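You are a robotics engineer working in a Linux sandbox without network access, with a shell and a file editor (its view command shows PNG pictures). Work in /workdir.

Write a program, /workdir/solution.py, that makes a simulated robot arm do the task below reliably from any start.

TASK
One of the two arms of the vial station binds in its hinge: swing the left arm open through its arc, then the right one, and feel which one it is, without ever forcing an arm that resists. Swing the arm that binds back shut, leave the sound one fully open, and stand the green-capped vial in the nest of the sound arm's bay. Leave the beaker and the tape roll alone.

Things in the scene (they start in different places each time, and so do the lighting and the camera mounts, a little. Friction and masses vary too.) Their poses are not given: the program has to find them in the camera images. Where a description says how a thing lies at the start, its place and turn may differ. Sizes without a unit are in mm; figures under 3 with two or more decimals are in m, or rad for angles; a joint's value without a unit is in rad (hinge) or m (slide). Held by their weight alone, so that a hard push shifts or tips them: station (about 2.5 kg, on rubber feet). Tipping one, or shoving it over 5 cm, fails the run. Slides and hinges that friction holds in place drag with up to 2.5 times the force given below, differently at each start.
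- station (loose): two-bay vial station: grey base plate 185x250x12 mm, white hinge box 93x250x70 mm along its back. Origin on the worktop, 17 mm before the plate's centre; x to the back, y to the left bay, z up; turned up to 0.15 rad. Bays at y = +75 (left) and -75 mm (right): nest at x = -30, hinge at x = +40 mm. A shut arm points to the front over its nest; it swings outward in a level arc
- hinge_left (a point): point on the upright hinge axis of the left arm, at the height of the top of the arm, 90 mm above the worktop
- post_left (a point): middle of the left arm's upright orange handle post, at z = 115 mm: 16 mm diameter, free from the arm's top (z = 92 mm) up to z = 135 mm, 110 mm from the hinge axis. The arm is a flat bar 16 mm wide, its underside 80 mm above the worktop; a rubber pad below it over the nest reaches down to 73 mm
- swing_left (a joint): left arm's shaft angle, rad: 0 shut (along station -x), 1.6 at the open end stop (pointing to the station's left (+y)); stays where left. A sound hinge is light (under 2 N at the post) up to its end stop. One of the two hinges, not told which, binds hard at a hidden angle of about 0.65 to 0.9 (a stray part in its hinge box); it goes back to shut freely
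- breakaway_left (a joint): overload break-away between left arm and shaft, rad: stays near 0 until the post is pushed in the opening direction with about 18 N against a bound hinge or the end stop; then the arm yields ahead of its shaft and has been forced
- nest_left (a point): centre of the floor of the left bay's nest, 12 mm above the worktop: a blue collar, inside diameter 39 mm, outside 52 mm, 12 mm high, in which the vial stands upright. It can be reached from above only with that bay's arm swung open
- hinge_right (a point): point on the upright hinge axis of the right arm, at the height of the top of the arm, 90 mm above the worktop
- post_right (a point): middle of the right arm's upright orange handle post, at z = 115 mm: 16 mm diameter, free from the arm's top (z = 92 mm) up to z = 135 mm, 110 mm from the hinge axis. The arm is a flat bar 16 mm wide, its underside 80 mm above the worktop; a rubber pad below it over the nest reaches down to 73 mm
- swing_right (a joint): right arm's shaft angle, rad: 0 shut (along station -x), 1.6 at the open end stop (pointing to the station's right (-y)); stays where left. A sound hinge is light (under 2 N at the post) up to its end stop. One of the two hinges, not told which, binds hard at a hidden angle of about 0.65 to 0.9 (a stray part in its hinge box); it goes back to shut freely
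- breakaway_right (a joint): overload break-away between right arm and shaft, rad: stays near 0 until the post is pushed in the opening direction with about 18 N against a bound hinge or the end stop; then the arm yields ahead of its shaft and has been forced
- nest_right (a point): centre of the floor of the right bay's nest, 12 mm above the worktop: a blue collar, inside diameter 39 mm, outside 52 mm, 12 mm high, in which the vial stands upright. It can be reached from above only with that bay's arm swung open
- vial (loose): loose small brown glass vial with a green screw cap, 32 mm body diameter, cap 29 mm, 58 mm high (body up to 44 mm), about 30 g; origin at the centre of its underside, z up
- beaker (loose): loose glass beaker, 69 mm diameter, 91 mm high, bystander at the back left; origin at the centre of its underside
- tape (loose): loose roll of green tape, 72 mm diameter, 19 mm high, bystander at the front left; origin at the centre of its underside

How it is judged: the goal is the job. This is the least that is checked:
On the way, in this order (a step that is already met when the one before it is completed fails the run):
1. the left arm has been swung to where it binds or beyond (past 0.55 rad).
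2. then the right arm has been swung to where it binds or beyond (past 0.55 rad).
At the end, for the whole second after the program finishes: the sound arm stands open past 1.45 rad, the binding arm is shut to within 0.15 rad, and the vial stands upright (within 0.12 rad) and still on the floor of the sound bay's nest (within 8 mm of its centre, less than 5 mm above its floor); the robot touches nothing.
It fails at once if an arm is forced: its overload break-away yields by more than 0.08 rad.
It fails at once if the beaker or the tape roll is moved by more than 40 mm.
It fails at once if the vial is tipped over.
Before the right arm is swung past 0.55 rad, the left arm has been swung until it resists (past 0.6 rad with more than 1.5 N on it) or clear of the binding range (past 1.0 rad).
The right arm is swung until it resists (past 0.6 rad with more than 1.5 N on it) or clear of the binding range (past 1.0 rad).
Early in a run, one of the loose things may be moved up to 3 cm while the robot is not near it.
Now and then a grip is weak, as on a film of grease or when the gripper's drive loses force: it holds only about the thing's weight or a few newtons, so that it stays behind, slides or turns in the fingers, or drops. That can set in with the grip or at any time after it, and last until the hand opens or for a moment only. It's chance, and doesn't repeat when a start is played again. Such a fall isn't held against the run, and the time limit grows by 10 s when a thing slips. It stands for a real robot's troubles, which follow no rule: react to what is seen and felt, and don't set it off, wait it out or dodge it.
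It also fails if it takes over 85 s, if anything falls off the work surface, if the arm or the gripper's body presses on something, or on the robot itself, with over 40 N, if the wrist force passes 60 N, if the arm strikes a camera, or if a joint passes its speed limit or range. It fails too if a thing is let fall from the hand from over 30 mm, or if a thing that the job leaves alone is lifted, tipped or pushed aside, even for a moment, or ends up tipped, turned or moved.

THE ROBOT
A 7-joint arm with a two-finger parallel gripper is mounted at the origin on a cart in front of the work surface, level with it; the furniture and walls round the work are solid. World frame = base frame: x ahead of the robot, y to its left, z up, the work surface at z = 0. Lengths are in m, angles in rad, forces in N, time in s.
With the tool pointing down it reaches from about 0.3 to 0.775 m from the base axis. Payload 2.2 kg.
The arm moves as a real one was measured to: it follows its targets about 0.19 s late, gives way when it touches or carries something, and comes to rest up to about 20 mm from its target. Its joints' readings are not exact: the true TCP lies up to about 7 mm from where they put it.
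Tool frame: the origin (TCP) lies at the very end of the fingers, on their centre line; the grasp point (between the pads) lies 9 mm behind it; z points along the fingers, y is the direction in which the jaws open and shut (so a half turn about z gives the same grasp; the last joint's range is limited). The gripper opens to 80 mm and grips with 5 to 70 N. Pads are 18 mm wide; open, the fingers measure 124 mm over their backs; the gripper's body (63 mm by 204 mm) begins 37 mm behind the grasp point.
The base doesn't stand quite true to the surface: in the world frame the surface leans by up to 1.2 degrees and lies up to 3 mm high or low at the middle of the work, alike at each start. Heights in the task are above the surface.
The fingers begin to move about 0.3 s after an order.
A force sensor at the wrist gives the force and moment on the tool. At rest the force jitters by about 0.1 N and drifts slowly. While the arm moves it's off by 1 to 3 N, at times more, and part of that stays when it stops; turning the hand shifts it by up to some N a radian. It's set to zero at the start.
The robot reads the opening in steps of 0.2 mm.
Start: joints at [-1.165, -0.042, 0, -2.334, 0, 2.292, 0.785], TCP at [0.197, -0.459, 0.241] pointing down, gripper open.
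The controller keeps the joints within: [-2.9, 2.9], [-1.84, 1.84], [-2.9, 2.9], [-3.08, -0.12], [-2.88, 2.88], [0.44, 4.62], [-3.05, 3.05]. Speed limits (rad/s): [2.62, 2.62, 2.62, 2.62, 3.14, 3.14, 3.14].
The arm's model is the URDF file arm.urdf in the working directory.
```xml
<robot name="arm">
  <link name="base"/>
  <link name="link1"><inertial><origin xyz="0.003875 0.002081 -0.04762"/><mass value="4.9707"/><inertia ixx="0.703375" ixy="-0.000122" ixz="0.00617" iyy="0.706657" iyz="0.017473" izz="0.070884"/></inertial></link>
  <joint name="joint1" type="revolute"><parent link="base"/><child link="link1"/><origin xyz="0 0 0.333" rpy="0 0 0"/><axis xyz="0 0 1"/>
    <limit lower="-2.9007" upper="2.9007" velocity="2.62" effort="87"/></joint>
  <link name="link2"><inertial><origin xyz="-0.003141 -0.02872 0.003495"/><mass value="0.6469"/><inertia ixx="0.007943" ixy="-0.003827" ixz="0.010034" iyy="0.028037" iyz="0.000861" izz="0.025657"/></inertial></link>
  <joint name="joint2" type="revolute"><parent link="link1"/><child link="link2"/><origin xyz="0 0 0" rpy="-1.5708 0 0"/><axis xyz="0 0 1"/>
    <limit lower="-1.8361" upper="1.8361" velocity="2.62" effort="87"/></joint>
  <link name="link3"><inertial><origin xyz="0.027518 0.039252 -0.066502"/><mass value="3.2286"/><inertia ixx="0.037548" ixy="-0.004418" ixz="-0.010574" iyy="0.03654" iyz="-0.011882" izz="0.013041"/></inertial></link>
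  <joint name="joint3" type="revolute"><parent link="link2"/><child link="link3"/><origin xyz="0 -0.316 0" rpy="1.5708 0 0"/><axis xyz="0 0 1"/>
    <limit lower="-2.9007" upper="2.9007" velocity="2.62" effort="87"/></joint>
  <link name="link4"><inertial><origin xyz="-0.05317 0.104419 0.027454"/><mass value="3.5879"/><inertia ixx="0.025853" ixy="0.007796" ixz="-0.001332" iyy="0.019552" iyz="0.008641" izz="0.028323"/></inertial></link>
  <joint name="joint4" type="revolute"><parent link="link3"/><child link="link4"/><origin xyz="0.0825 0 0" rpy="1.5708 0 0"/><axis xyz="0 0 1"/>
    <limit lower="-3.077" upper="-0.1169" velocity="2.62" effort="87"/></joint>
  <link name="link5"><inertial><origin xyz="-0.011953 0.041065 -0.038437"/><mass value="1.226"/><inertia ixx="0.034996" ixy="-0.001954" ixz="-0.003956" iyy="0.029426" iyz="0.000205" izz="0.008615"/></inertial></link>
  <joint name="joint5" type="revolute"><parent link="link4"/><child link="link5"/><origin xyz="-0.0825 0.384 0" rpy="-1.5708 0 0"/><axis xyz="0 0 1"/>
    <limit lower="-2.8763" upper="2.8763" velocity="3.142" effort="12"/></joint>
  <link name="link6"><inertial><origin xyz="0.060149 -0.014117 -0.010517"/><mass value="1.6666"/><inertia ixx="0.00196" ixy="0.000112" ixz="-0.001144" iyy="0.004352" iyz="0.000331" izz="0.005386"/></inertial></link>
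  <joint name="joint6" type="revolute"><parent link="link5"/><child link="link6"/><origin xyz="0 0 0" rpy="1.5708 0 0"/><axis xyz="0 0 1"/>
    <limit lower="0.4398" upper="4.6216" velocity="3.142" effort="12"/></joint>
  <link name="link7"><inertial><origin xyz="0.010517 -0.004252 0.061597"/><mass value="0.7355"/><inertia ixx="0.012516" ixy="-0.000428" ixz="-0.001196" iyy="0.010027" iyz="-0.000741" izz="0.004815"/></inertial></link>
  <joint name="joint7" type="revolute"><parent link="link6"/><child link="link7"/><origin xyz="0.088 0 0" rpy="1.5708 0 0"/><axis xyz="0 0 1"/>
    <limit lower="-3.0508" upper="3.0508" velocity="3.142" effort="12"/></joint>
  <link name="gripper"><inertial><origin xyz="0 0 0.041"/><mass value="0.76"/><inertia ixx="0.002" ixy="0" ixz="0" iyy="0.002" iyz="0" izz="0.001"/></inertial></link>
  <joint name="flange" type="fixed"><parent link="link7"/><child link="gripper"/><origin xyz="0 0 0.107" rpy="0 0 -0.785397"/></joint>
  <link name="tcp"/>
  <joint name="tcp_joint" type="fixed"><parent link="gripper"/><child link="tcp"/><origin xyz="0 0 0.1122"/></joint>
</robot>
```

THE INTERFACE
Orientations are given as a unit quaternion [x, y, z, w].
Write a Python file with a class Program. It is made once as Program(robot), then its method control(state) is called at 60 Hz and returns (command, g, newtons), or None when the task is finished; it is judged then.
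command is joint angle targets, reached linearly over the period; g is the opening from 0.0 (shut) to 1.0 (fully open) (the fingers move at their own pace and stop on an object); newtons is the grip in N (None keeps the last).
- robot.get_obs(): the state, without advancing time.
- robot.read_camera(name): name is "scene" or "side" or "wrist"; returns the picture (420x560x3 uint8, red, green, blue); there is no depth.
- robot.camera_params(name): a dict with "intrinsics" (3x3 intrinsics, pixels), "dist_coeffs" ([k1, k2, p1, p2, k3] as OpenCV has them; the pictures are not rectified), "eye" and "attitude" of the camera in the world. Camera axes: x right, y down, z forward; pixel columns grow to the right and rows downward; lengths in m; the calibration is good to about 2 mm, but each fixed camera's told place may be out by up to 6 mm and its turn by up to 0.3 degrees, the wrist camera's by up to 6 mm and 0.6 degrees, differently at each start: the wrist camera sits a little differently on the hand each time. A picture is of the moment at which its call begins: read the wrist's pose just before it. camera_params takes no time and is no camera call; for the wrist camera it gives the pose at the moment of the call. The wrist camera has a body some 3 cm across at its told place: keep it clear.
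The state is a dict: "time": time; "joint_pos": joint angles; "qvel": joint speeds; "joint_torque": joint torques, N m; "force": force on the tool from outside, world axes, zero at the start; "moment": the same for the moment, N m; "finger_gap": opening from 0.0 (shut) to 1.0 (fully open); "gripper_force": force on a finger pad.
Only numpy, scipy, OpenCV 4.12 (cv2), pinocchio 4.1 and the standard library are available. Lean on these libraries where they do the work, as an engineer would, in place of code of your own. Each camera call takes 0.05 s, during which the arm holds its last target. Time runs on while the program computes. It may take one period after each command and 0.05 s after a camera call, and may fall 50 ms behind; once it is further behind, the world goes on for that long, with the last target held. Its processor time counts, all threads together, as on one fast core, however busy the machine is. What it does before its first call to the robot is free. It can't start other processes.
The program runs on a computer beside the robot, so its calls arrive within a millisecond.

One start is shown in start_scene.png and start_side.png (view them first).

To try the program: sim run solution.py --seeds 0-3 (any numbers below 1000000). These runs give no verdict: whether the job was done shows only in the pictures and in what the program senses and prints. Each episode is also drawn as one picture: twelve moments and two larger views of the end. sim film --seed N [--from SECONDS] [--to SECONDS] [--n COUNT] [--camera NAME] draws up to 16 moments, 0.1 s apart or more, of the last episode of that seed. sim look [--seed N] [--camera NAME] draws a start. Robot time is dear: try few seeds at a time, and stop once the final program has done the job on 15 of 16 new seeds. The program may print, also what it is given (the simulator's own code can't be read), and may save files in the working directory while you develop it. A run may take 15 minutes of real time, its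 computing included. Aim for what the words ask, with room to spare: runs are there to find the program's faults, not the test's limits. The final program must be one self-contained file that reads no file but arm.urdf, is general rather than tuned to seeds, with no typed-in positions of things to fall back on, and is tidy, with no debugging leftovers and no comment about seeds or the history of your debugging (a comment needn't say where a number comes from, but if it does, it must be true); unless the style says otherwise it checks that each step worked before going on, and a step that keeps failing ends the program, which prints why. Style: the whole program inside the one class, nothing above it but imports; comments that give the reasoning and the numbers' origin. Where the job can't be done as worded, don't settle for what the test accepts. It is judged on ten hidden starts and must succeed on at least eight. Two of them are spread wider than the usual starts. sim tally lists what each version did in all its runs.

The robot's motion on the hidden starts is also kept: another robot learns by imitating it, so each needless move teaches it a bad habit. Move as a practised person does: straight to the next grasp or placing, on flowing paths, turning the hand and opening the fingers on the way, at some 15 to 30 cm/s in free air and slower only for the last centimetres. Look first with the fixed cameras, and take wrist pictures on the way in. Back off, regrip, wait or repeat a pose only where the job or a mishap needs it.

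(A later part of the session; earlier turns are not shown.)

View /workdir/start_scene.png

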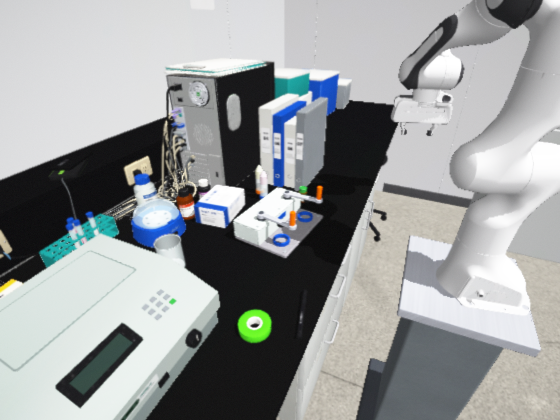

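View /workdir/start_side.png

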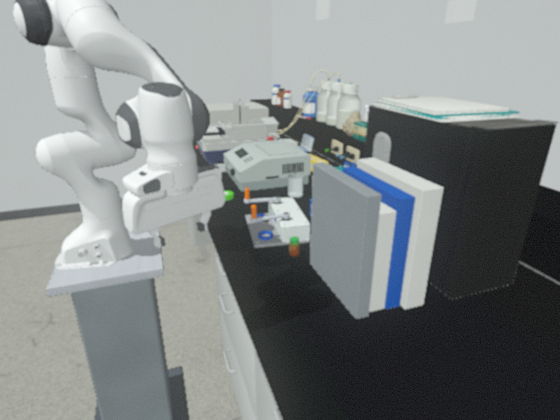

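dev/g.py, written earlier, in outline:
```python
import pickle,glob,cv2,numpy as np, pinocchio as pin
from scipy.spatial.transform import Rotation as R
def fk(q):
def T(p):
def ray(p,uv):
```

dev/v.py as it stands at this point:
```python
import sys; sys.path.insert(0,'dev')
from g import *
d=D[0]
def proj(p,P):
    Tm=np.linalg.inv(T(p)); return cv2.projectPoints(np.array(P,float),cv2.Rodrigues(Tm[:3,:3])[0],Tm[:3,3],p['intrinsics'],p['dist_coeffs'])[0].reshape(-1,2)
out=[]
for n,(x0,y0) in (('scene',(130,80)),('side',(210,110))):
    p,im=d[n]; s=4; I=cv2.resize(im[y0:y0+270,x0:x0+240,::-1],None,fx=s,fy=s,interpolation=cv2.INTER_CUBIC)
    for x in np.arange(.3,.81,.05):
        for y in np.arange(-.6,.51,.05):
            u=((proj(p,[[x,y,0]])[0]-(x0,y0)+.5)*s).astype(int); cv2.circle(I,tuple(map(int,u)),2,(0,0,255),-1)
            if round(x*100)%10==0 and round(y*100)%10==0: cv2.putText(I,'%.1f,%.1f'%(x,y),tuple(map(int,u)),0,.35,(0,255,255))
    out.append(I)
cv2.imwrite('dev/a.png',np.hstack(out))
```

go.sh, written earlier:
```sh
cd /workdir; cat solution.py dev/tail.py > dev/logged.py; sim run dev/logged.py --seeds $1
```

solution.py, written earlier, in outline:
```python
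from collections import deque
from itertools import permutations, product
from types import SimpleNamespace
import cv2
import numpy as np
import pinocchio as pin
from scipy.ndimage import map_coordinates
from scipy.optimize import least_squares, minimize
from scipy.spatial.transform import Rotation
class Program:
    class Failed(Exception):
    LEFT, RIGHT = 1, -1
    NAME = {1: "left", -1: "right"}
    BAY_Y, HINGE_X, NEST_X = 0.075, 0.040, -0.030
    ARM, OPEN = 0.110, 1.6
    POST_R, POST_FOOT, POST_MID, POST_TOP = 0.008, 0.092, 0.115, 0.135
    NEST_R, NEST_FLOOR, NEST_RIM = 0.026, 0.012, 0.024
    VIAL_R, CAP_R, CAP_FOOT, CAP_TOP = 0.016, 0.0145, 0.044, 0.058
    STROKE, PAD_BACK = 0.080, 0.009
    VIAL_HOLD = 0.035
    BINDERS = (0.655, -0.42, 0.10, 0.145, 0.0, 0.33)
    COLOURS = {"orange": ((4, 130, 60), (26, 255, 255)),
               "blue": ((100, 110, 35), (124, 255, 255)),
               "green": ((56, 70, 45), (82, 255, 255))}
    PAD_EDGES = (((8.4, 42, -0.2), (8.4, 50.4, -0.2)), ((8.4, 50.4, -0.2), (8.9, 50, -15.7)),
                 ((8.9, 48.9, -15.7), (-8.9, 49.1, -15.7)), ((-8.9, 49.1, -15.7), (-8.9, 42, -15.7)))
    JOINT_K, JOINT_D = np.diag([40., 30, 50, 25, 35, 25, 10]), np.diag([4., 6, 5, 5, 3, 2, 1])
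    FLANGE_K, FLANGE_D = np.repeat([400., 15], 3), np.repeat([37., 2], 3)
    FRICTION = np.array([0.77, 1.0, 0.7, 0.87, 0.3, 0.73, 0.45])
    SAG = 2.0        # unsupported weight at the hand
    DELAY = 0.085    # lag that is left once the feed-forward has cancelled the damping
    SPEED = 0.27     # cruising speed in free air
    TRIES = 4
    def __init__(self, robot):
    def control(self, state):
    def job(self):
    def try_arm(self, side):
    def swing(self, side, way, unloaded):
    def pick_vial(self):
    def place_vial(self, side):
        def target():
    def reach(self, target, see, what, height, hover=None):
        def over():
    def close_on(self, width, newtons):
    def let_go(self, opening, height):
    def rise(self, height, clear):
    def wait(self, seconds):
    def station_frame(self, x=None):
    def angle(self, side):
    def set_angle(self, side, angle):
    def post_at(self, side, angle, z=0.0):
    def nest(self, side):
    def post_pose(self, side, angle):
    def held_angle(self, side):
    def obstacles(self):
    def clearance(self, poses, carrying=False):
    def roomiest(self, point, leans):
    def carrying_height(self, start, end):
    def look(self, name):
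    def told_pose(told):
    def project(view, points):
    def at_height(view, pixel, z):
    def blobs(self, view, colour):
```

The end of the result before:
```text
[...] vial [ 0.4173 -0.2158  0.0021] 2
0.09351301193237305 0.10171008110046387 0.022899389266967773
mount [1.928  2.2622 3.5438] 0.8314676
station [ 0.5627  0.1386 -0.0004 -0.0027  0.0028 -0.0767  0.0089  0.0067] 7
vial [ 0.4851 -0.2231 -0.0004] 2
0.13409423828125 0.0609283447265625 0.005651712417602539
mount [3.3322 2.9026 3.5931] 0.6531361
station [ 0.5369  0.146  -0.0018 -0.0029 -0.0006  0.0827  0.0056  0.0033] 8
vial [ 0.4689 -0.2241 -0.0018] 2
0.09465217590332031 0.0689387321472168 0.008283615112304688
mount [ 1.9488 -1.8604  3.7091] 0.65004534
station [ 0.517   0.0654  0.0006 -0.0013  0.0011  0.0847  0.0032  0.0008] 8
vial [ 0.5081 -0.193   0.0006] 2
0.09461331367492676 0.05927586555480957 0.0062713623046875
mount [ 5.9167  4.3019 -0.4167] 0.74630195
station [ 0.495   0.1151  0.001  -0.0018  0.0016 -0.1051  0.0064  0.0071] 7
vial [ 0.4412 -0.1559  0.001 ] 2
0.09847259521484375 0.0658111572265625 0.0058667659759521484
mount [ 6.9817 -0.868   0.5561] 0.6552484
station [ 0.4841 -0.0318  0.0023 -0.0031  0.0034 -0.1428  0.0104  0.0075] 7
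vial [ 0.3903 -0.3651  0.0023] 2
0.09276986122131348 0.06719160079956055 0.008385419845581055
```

```bash
cd /workdir; bash dev/go.sh 0-1
```

```text
seed 0: ran (33.37 s, 0.06 s of it while the program computed)
  peaks (forces smoothed over 0.04 s; joint_speed as a share of its limit): {'wrist_N': 7.65, 'joint_speed': 0.93}
  printed:
    mount [ 4.9281 -1.6204  4.3569] 0.7015092
    station [ 0.5063  0.1168 -0.0029 -0.0004  0.002  -0.1429  0.0025  0.0087] 7
      t=8.7 swing 1 1 1.5949533236337663
    The left arm is sound; left at 1.57 rad.
      t=14.6 swing -1 1 0.7640732246368466
      t=16.2 swing -1 -1 -0.014176797706697237
    The right arm binds; left at 0.03 rad.
    vial [ 0.4612 -0.186  -0.0017] 2
    turn [ 0.4612 -0.186   0.0333] [-0.15  0.  ] 0.05126003175216079
    turn [0.498  0.1994 0.0443] [-0.15  0.  ] 0.009318844432208089
    carry 0.15999999999999998
    foot [-0.0007 -0.0008  0.002 ]
    off [0. 0. 0.]
    vial [ 0.4928  0.1846 -0.0023] 1
    turn [0.4928 0.1846 0.0327] [-0.45  0.45] 0.02603281925461263
    turn [0.5011 0.1982 0.0436] [-0.15  0.45] 0.03520792227991451
    carry 0.1
    foot [ 0.0001  0.0008 -0.001 ]
    off [-0.0036  0.0033 -0.0021]
    Done: the vial stands in the left nest.
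    tag 1799216566533
seed 1: stopped at 25.49 s: the arm or the gripper's body pressed on something with over 40 N (gripper body/arm wrist3 on breakaway_right_c2) (25.49 s)
  peaks (forces smoothed over 0.04 s; joint_speed as a share of its limit): {'wrist_N': 57.62, 'joint_speed': 1.02}
  printed:
    mount [4.1685 4.547  3.4169] 0.65674394
    station [ 0.5382  0.0888 -0.0042 -0.0022  0.0011  0.1394  0.0077  0.0047] 8
      t=6.8 swing 1 1 0.780133865541032
      t=8.4 swing 1 -1 0.009750438312669538
    The left arm binds; left at 0.03 rad.
      t=15.3 swing -1 1 1.5832179657699774
    The right arm is sound; left at 1.58 rad.
    vial [ 0.4305 -0.1448 -0.006 ] 2
    turn [ 0.4305 -0.1448  0.029 ] [0.15 0.  ] 0.06654247231555424
    turn [0.5212 0.0011 0.0417] [0.15 0.  ] 0.011773408988937775
    carry 0.1
    foot [-0.0005 -0.0004  0.0023]
    off [0. 0. 0.]
    vial [ 0.5241 -0.0057 -0.0019] 1
    turn [ 0.5241 -0.0057  0.0331] [0.15 0.45] 0.030555801373191385
seed 0 drawn, picture: /workdir/pics/film_18_0.png
seed 1 drawn, picture: /workdir/pics/film_18_1.png
2 run
```

View /workdir/pics/film_18_1.png

```bash
cd /workdir; cat > dev/show.py <<'E'
import sys; sys.path.insert(0,'dev'); sys.path.insert(0,'.')
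from g import *
from types import SimpleNamespace as NS
import solution
f=[f for f in sorted(glob.glob('dev/run_*')) if sys.argv[1] in f][-1]; L,P=pickle.load(open(f,'rb'))
t0,t1=float(sys.argv[2]),float(sys.argv[3]); W=[]
for p in P:
    if not t0<=p['t']<=t1: continue
    im=p['image'][:,:,::-1].copy()
    for ft in p.get('fits',[]):
        print('%.2f'%p['t'],p['name'],ft['kind'],ft['x'],(ft['sd'][:3]*1e3).round(1),ft['good'],'%.3f'%ft['cpu'])
        for c,pts in ft['parts']:
            h=cv2.convexHull((solution.Program.project(NS(**p),pts)*16).astype(np.int32)); cv2.polylines(im,[h],True,(255,0,255),1,cv2.LINE_AA,4)
    cv2.putText(im,'%.2f'%p['t'],(5,20),0,.7,(0,255,255),2); W.append(im)
if len(W)>12: W=[W[i] for i in np.linspace(0,len(W)-1,12).astype(int)]
while len(W)%4: W.append(0*W[0])
cv2.imwrite('dev/a.png',np.vstack([np.hstack(W[i:i+4]) for i in range(0,len(W),4)]))
E
cat > dev/tr.py <<'E'
import sys; sys.path.insert(0,'dev')
from g import *
f=[f for f in sorted(glob.glob('dev/run_*')) if sys.argv[1] in f][-1]; L,P=pickle.load(open(f,'rb'))
t=np.array([l['time'] for l in L]); ref=np.array([l['ref'] for l in L]); H=np.array([l['hand'][:3,3] for l in L])
e=H-np.array([np.interp(t-.085,t,r) for r in ref.T[:3]]).T; v=np.linalg.norm(np.gradient(H,t,axis=0),axis=1)
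F=np.array([l['force'] for l in L]); qv=np.array([l['qvel'] for l in L]); gap=np.array([l['finger_gap'] for l in L])*80
t0,t1=(float(sys.argv[2]),float(sys.argv[3])) if len(sys.argv)>2 else (0,t[-1])
rows=[('speed cm/s',v[:,None]*100,0,40),('err mm',e*1e3,-10,10),('F',F,-10,10),('qvel',qv,-3,3),('z mm, gap',np.c_[H[:,2]*1e3,gap],0,250)]
im=np.full((1250,1900,3),255,np.uint8);C=[(0,0,220),(0,160,0),(220,0,0),(0,160,200),(200,0,200),(200,200,0),(0,0,0)]
X=lambda t:(t-t0)/(t1-t0)*1880+10
for i,(n,a,lo,hi) in enumerate(rows):
    for k in range(5): cv2.line(im,(0,i*250+5+k*60),(1900,i*250+5+k*60),(210,210,210)); cv2.putText(im,'%g'%(hi-k*(hi-lo)/4),(0,i*250+15+k*58),0,.4,(0,0,0))
    cv2.putText(im,n,(40,i*250+20),0,.6,(0,0,0))
    for j in range(a.shape[1]): cv2.polylines(im,[np.c_[X(t),i*250+5+240*(hi-np.clip(a[:,j],lo,hi))/(hi-lo)].astype(np.int32)],False,C[j],1,cv2.LINE_AA)
for s in range(int(t0),int(t1)+1): cv2.line(im,(int(X(s)),0),(int(X(s)),1250),(225,225,225)); cv2.putText(im,str(s),(int(X(s)),1245),0,.5,(0,0,0))
for p in P: cv2.circle(im,(int(X(p['t'])),245),3,(0,0,0),-1)
cv2.imwrite('dev/b.png',im)
E
python3 dev/show.py 6533 0 40 >dev/o.txt; cat dev/o.txt; python3 dev/show.py 6533 17 26 >/dev/null; python3 dev/tr.py 6533
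```

View /workdir/dev/a.png

View /workdir/dev/b.png

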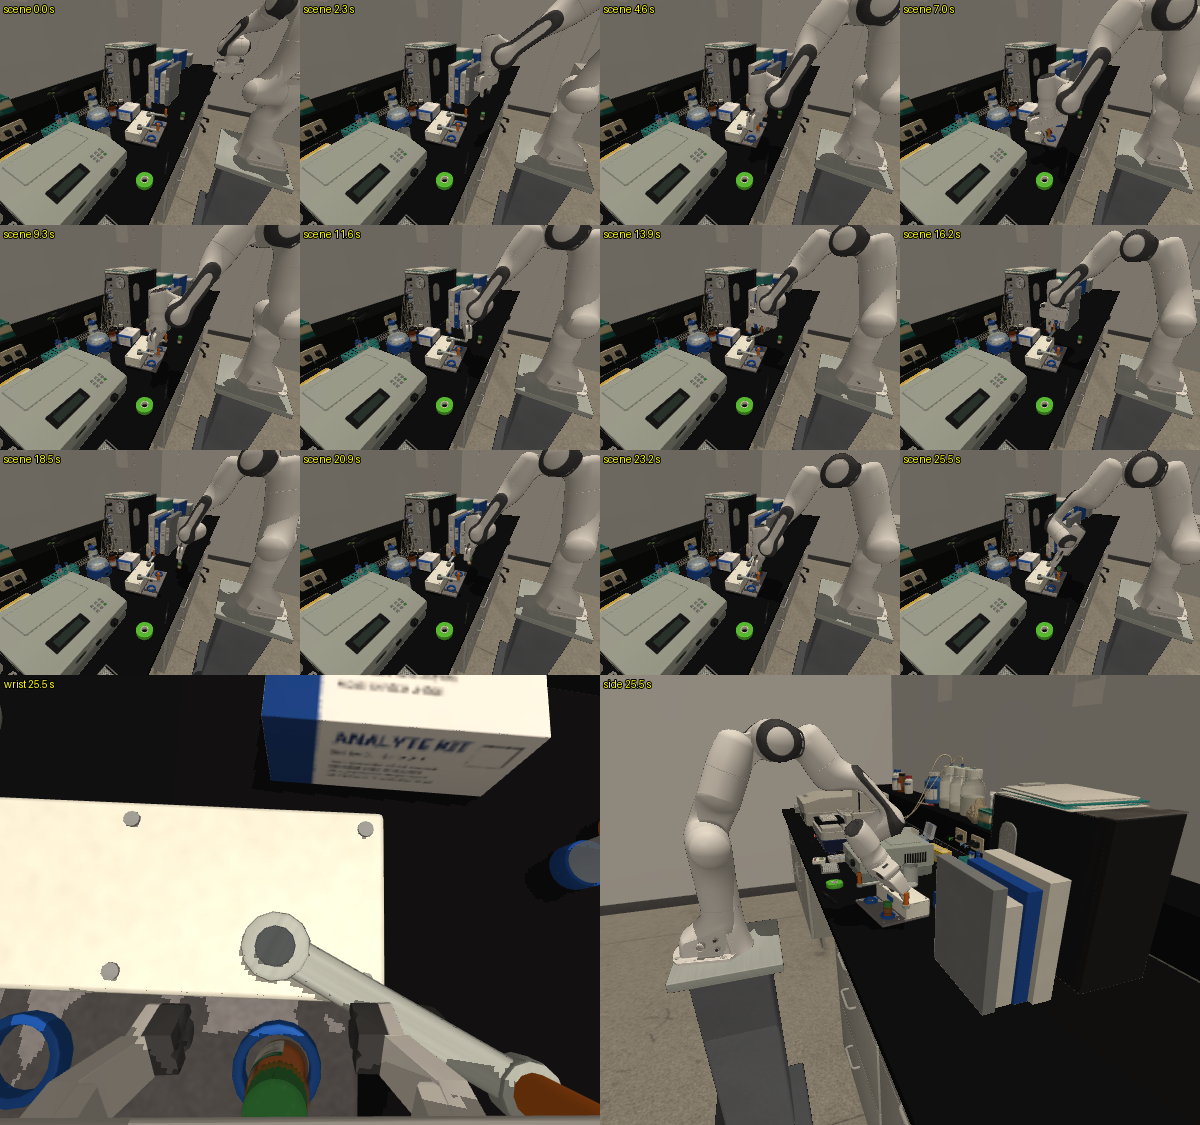

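```text
0.10 side station_parts [ 0.5063  0.1168 -0.0029 -0.0004  0.002  -0.1429  0.0025  0.0087] [0.7 1.3 0.9] {0, 1, 2, 3} 0.060
2.43 wrist station_parts [ 0.5213  0.1179 -0.0022  0.0034 -0.0234 -0.1407  0.0255  0.1095] [0.3 0.4 0.8] {0, 1, 2, 3} 0.056
2.72 wrist station_parts [ 0.5221  0.1185 -0.0017  0.0019 -0.0233 -0.1404  0.0192  0.117 ] [0.2 0.2 0.6] {0, 1, 2, 3} 0.028
3.00 wrist station_parts [ 0.5227  0.1189 -0.002  -0.0002 -0.0226 -0.1411  0.0148  0.1222] [0.2 0.3 0.6] {0, 1, 2, 3} 0.044
3.28 wrist station_parts [ 0.523   0.1193 -0.0021 -0.002  -0.0208 -0.1415  0.0094  0.1256] [0.2 0.2 0.5] {0, 1, 2, 3} 0.040
3.57 wrist station_parts [ 0.5226  0.1196 -0.0022 -0.0044 -0.0206 -0.1418  0.0053  0.1284] [0.2 0.2 0.4] {0, 1, 2, 3} 0.044
3.85 wrist station_parts [ 0.5214  0.1203 -0.002  -0.0068 -0.0216 -0.1399  0.0003  0.134 ] [0.2 0.2 0.3] {0, 1, 2, 3} 0.040
9.48 wrist station_parts [ 0.5215  0.1178 -0.0047 -0.0127 -0.0236 -0.1367  1.5672  0.1368] [0.3 0.1 0.3] {0, 2} 0.028
10.35 wrist station_parts [ 0.5227  0.1182 -0.0032 -0.0132 -0.0239 -0.1376  1.5723  0.1374] [0.2 0.2 0.3] {0, 2, 3} 0.025
10.63 wrist station_parts [ 0.5218  0.1188 -0.0027 -0.0106 -0.0248 -0.1381  1.5779  0.1343] [0.2 0.2 0.3] {0, 1, 2, 3} 0.036
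10.92 wrist station_parts [ 0.5203  0.1191 -0.0026 -0.0088 -0.0256 -0.1386  1.5785  0.1346] [0.2 0.2 0.3] {1, 2, 3} 0.032
11.20 wrist station_parts [ 0.5191  0.1195 -0.003  -0.0068 -0.0252 -0.1389  1.578   0.1342] [0.2 0.2 0.4] {1, 2, 3} 0.028
11.48 wrist station_parts [ 0.5186  0.1198 -0.003  -0.0053 -0.0258 -0.1387  1.578   0.1337] [0.2 0.2 0.3] {1, 2, 3} 0.031
17.05 wrist station_parts [ 0.5176  0.1209 -0.0017 -0.0021 -0.03   -0.1395  1.5785  0.0332] [0.2 0.3 0.2] {1, 2, 3} 0.043
17.75 wrist vial_parts [ 0.471  -0.1918 -0.0013] [0.5 1.8 1.9] {0} 0.004
18.03 wrist vial_parts [ 0.4697 -0.192  -0.0015] [0.5 0.9 1.5] {0} 0.004
18.32 wrist vial_parts [ 0.4682 -0.192  -0.001 ] [0.6 0.3 1.4] {0} 0.008
18.60 wrist vial_parts [ 0.4675 -0.1922 -0.0007] [0.5 0.2 1.2] {0} 0.008
18.88 wrist vial_parts [ 0.468  -0.1921  0.0001] [0.6 0.3 1.1] {0} 0.007
19.17 wrist vial_parts [ 0.4693 -0.1915  0.0019] [0.7 0.3 1. ] {0} 0.008
22.38 wrist station_parts [ 0.5178  0.1185 -0.0029 -0.0024 -0.0312 -0.1413  1.5787  0.0333] [0.2 0.3 0.5] {2, 3} 0.032
22.67 wrist station_parts [ 0.5539  0.1513 -0.0029 -0.0024 -0.0312 -0.1413  1.5787  0.0333] [10.1 10.1  1.2] set() 0.020
22.95 wrist station_parts [ 0.5203  0.1191 -0.0025 -0.0018 -0.0326 -0.1414  1.5788  0.032 ] [0.2 0.2 0.3] {1, 2, 3} 0.028
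23.23 wrist station_parts [ 0.5213  0.1196 -0.0019 -0.0031 -0.0326 -0.1397  1.5822  0.0349] [0.2 0.2 0.2] {0, 1, 2, 3} 0.047
23.52 wrist station_parts [ 0.5208  0.1198 -0.0023 -0.0042 -0.0324 -0.1382  1.5845  0.0356] [0.2 0.2 0.2] {0, 2, 3} 0.040
26.23 wrist vial_parts [0.5011 0.1982 0.0086] [5. 5. 5.] set() 0.008
26.38 wrist vial_parts [0.4986 0.1975 0.0062] [0.5 0.2 0.8] {0} 0.008
26.67 wrist vial_parts [0.4993 0.1974 0.0072] [0.5 0.2 0.7] {0} 0.008
26.95 wrist vial_parts [0.4993 0.1974 0.0072] [0.8 0.6 0.9] set() 0.008
28.83 wrist station_parts [ 0.5141  0.1236 -0.0025 -0.008  -0.03   -0.1254  1.5917  0.0368] [0.2 0.2 0.4] {2, 3} 0.047
29.12 wrist station_parts [ 0.5149  0.1244 -0.0036 -0.005  -0.0307 -0.1244  1.5918  0.0365] [0.2 0.2 0.4] {2, 3} 0.032
31.97 wrist vial_parts [0.4905 0.2059 0.0052] [0.3 0.2 1. ] {0} 0.016
```

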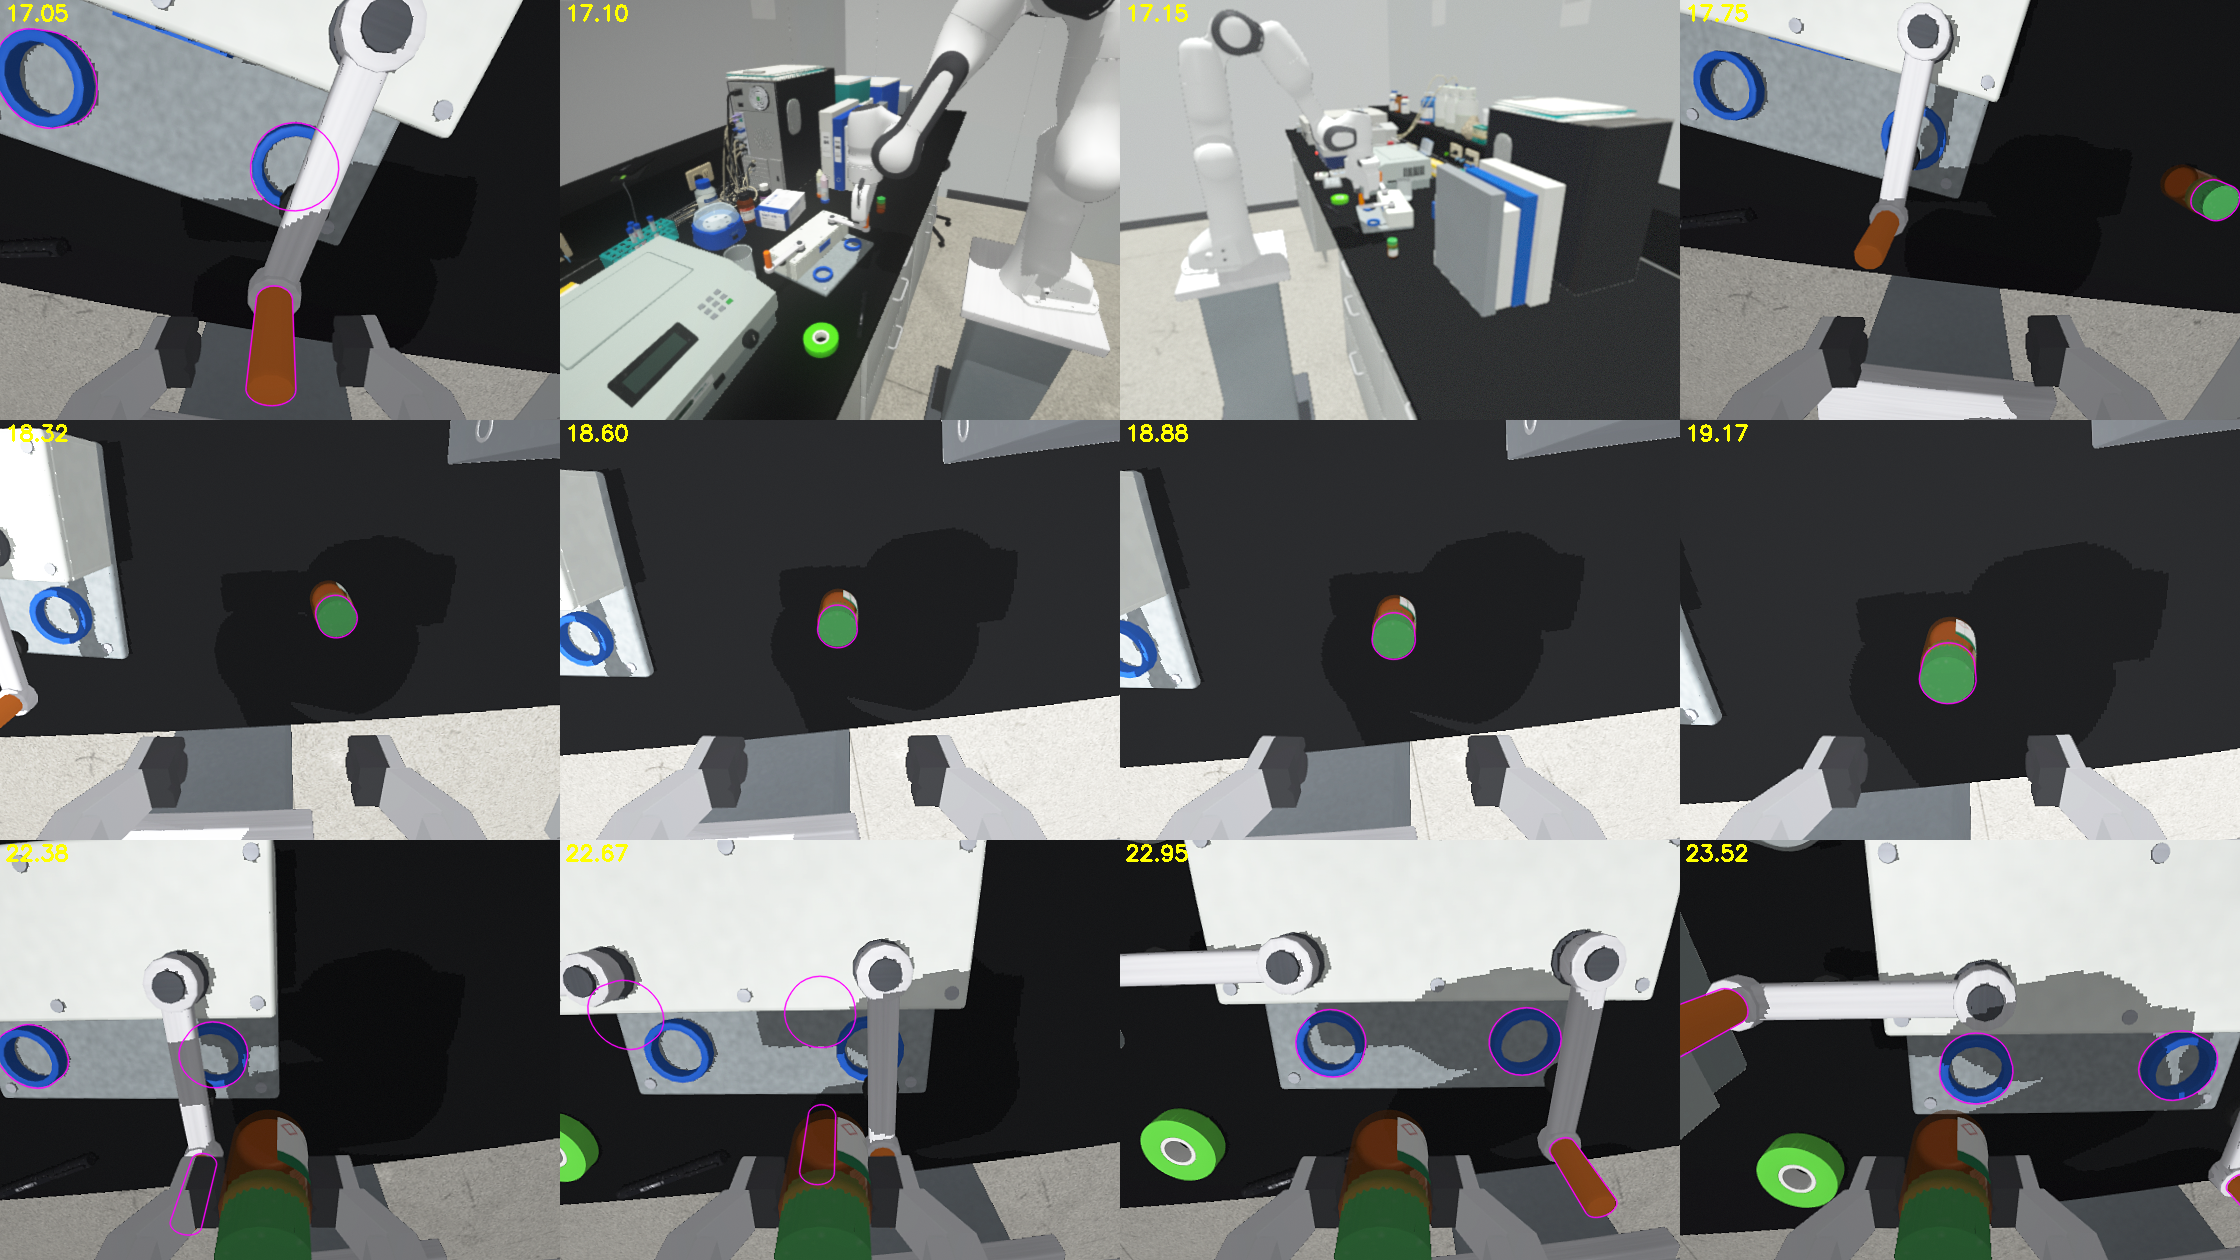

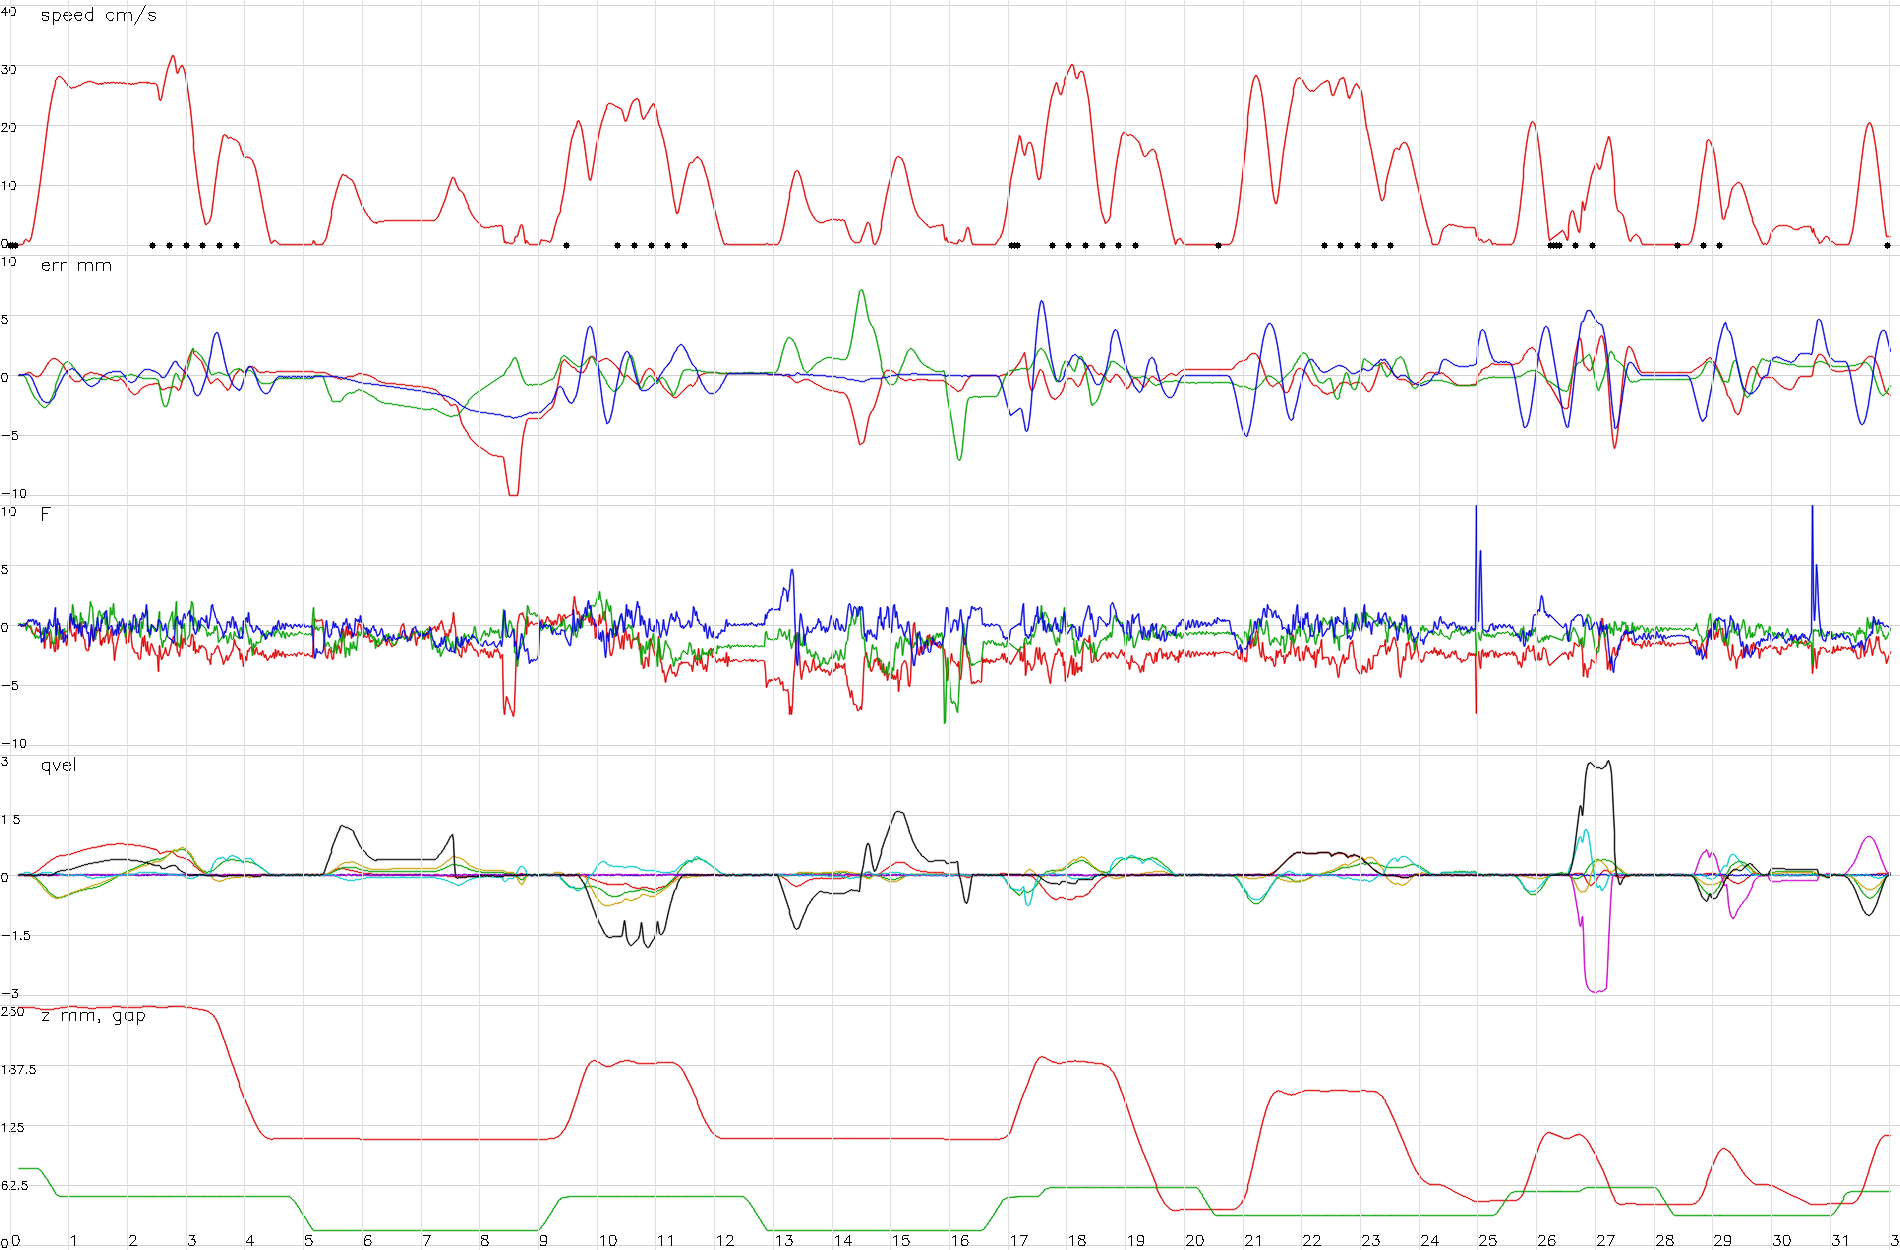

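```bash
cd /workdir; cat > dev/pad2.py <<'E'
src=open('dev/pad.py').read()
exec(src.split("ims=[")[0])
L,Pp=pickle.load(open(glob.glob('dev/run_*6533*')[0],'rb'))
W=[p for p in Pp if p['name']=='wrist']
gaps=[(np.interp(p['t'],[l['time'] for l in L],[l['finger_gap']*.08 for l in L])) for p in W]
e0=np.array([.0049,-.0016,.0044,0,0,0]); S=lambda I,u:mc(I,[u[...,1],u[...,0]],order=1)
sgn=np.sign(P[:,1])
def Pg(g,gap):
    Q=edges(g)[0].copy(); Q[:,1]-=sgn*(.08-gap)/2; return Q
obs=[]
for p,gap in zip(W,gaps):
    gr=cv2.cvtColor(p['image'],cv2.COLOR_RGB2GRAY).astype(np.float32)
    u=proj(e0,Pg(g,gap)); s=np.arange(-5,5.01,.25); pr=S(cv2.GaussianBlur(gr,(0,0),.7),u[:,None]+s[None,:,None]*N[:,None]); dd=np.maximum(np.diff(pr,axis=1),0)**2
    obs.append((gap,u+N*((dd*(s[1:]-.125)).sum(1)/(dd.sum(1)+1e-6))[:,None],dd.sum(1)>60))
print(np.round(gaps,4))
def res(x):
    return np.r_[np.concatenate([((proj(x[8:],Pg(x[:8],gap))-o)*N).sum(1)[k]/.5 for gap,o,k in obs]),(x[1]+.3)*100,x[11:]/.001]
o=least_squares(res,np.r_[g,e0],x_scale='jac',loss='soft_l1'); print(o.x[:8],o.x[8:]*1e3,np.median(abs(o.fun))*.5)
E
python3 dev/pad2.py
cat > dev/v.py <<'E'
import sys; sys.path.insert(0,'dev'); sys.path.insert(0,'.')
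from g import *
import solution
L,P=pickle.load(open(glob.glob('dev/run_*6533*')[0],'rb'))
W=[]
for t,(x,y) in ((19.17,(190,160)),(20.6,(190,260)),(26.23,(190,180)),(31.97,(190,180))):
    p=min(P,key=lambda p:abs(p['t']-t)); im=p['image'][y:y+160,x:x+160]; h=cv2.cvtColor(im,cv2.COLOR_RGB2HSV)
    mk=np.dstack([0*h[...,0],cv2.inRange(h,*solution.Program.COLOURS['green']),cv2.inRange(h,(3,110,25),(26,255,255))])
    W.append(cv2.resize(np.vstack([im[:,:,::-1],mk]),None,fx=3,fy=3,interpolation=0)); print(h[::6,80].tolist())
cv2.imwrite('dev/a.png',np.hstack(W))
E
python3 dev/v.py
```

View /workdir/dev/a.png

```text
[  0.0041   0.0043   0.0031   0.0021   0.0025   0.0018   8.4195  -0.2319 -15.6831  50.4018  49.9824  48.9404   8.9164  49.0985] [-0.3 -0.3  0.1  0.2  0.  -0.4  0.3  0.  -0.3 -0.3  0.1  0.4  0.   0.1  0.3 -0.   1.4  1.4  1.   0.4  0.5  0.4 -0.7 -0.5  1.2  0.1 -0.  -0.   0.3  0. ]
[0.08   0.05   0.05   0.05   0.05   0.05   0.05   0.0499 0.05   0.05   0.05   0.05   0.05   0.0498 0.0598 0.06   0.06   0.06   0.06   0.06   0.0308 0.0308
 0.0308 0.0308 0.0308 0.0308 0.0561 0.0561 0.0561 0.06   0.0306 0.0306 0.0306 0.0561]
[  8.4703  -0.3    -14.9124  48.7591  48.5345  47.7071   8.9209  47.7063] [ 2.4138 -2.7324  7.0358  0.0385  9.4245  2.9786] 0.08412778398246742
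[[120, 16, 47], [105, 22, 47], [113, 21, 49], [110, 23, 33], [105, 16, 32], [100, 24, 32], [9, 47, 38], [11, 202, 145], [11, 195, 153], [11, 198, 152], [21, 153, 117], [64, 121, 141], [64, 133, 142], [64, 135, 157], [64, 129, 154], [65, 133, 155], [65, 133, 152], [65, 132, 153], [65, 133, 152], [65, 133, 152], [64, 133, 152], [120, 16, 32], [110, 23, 33], [120, 8, 32], [110, 25, 31], [120, 23, 33], [110, 23, 33]]
[[105, 12, 41], [120, 18, 42], [12, 160, 91], [11, 158, 89], [11, 203, 185], [11, 201, 184], [11, 201, 185], [11, 203, 185], [11, 200, 185], [11, 201, 185], [11, 202, 184], [11, 185, 182], [32, 124, 119], [29, 133, 128], [23, 151, 169], [65, 126, 174], [64, 130, 175], [64, 128, 175], [64, 128, 175], [64, 129, 174], [64, 121, 175], [64, 128, 173], [65, 132, 188], [65, 133, 188], [65, 131, 185], [65, 130, 186], [65, 130, 186]]
[[60, 3, 230], [110, 120, 91], [110, 201, 103], [110, 202, 105], [12, 98, 73], [11, 180, 99], [11, 180, 102], [11, 183, 102], [28, 156, 62], [65, 145, 81], [65, 140, 82], [64, 140, 89], [64, 135, 89], [64, 140, 89], [65, 141, 87], [65, 142, 88], [65, 139, 88], [65, 139, 88], [64, 141, 87], [145, 102, 15], [90, 18, 14], [90, 18, 14], [110, 55, 14], [90, 20, 13], [120, 39, 13], [120, 20, 13], [110, 48, 16]]
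[[107, 27, 85], [120, 7, 223], [115, 7, 221], [120, 7, 109], [98, 16, 64], [60, 5, 222], [50, 3, 220], [60, 6, 175], [101, 21, 136], [98, 21, 135], [101, 21, 135], [97, 17, 139], [99, 19, 134], [110, 204, 166], [110, 205, 168], [101, 20, 139], [15, 17, 92], [11, 174, 91], [48, 132, 56], [64, 144, 129], [64, 146, 138], [64, 146, 140], [64, 145, 72], [64, 145, 72], [64, 145, 72], [64, 145, 72], [64, 145, 72]]
```

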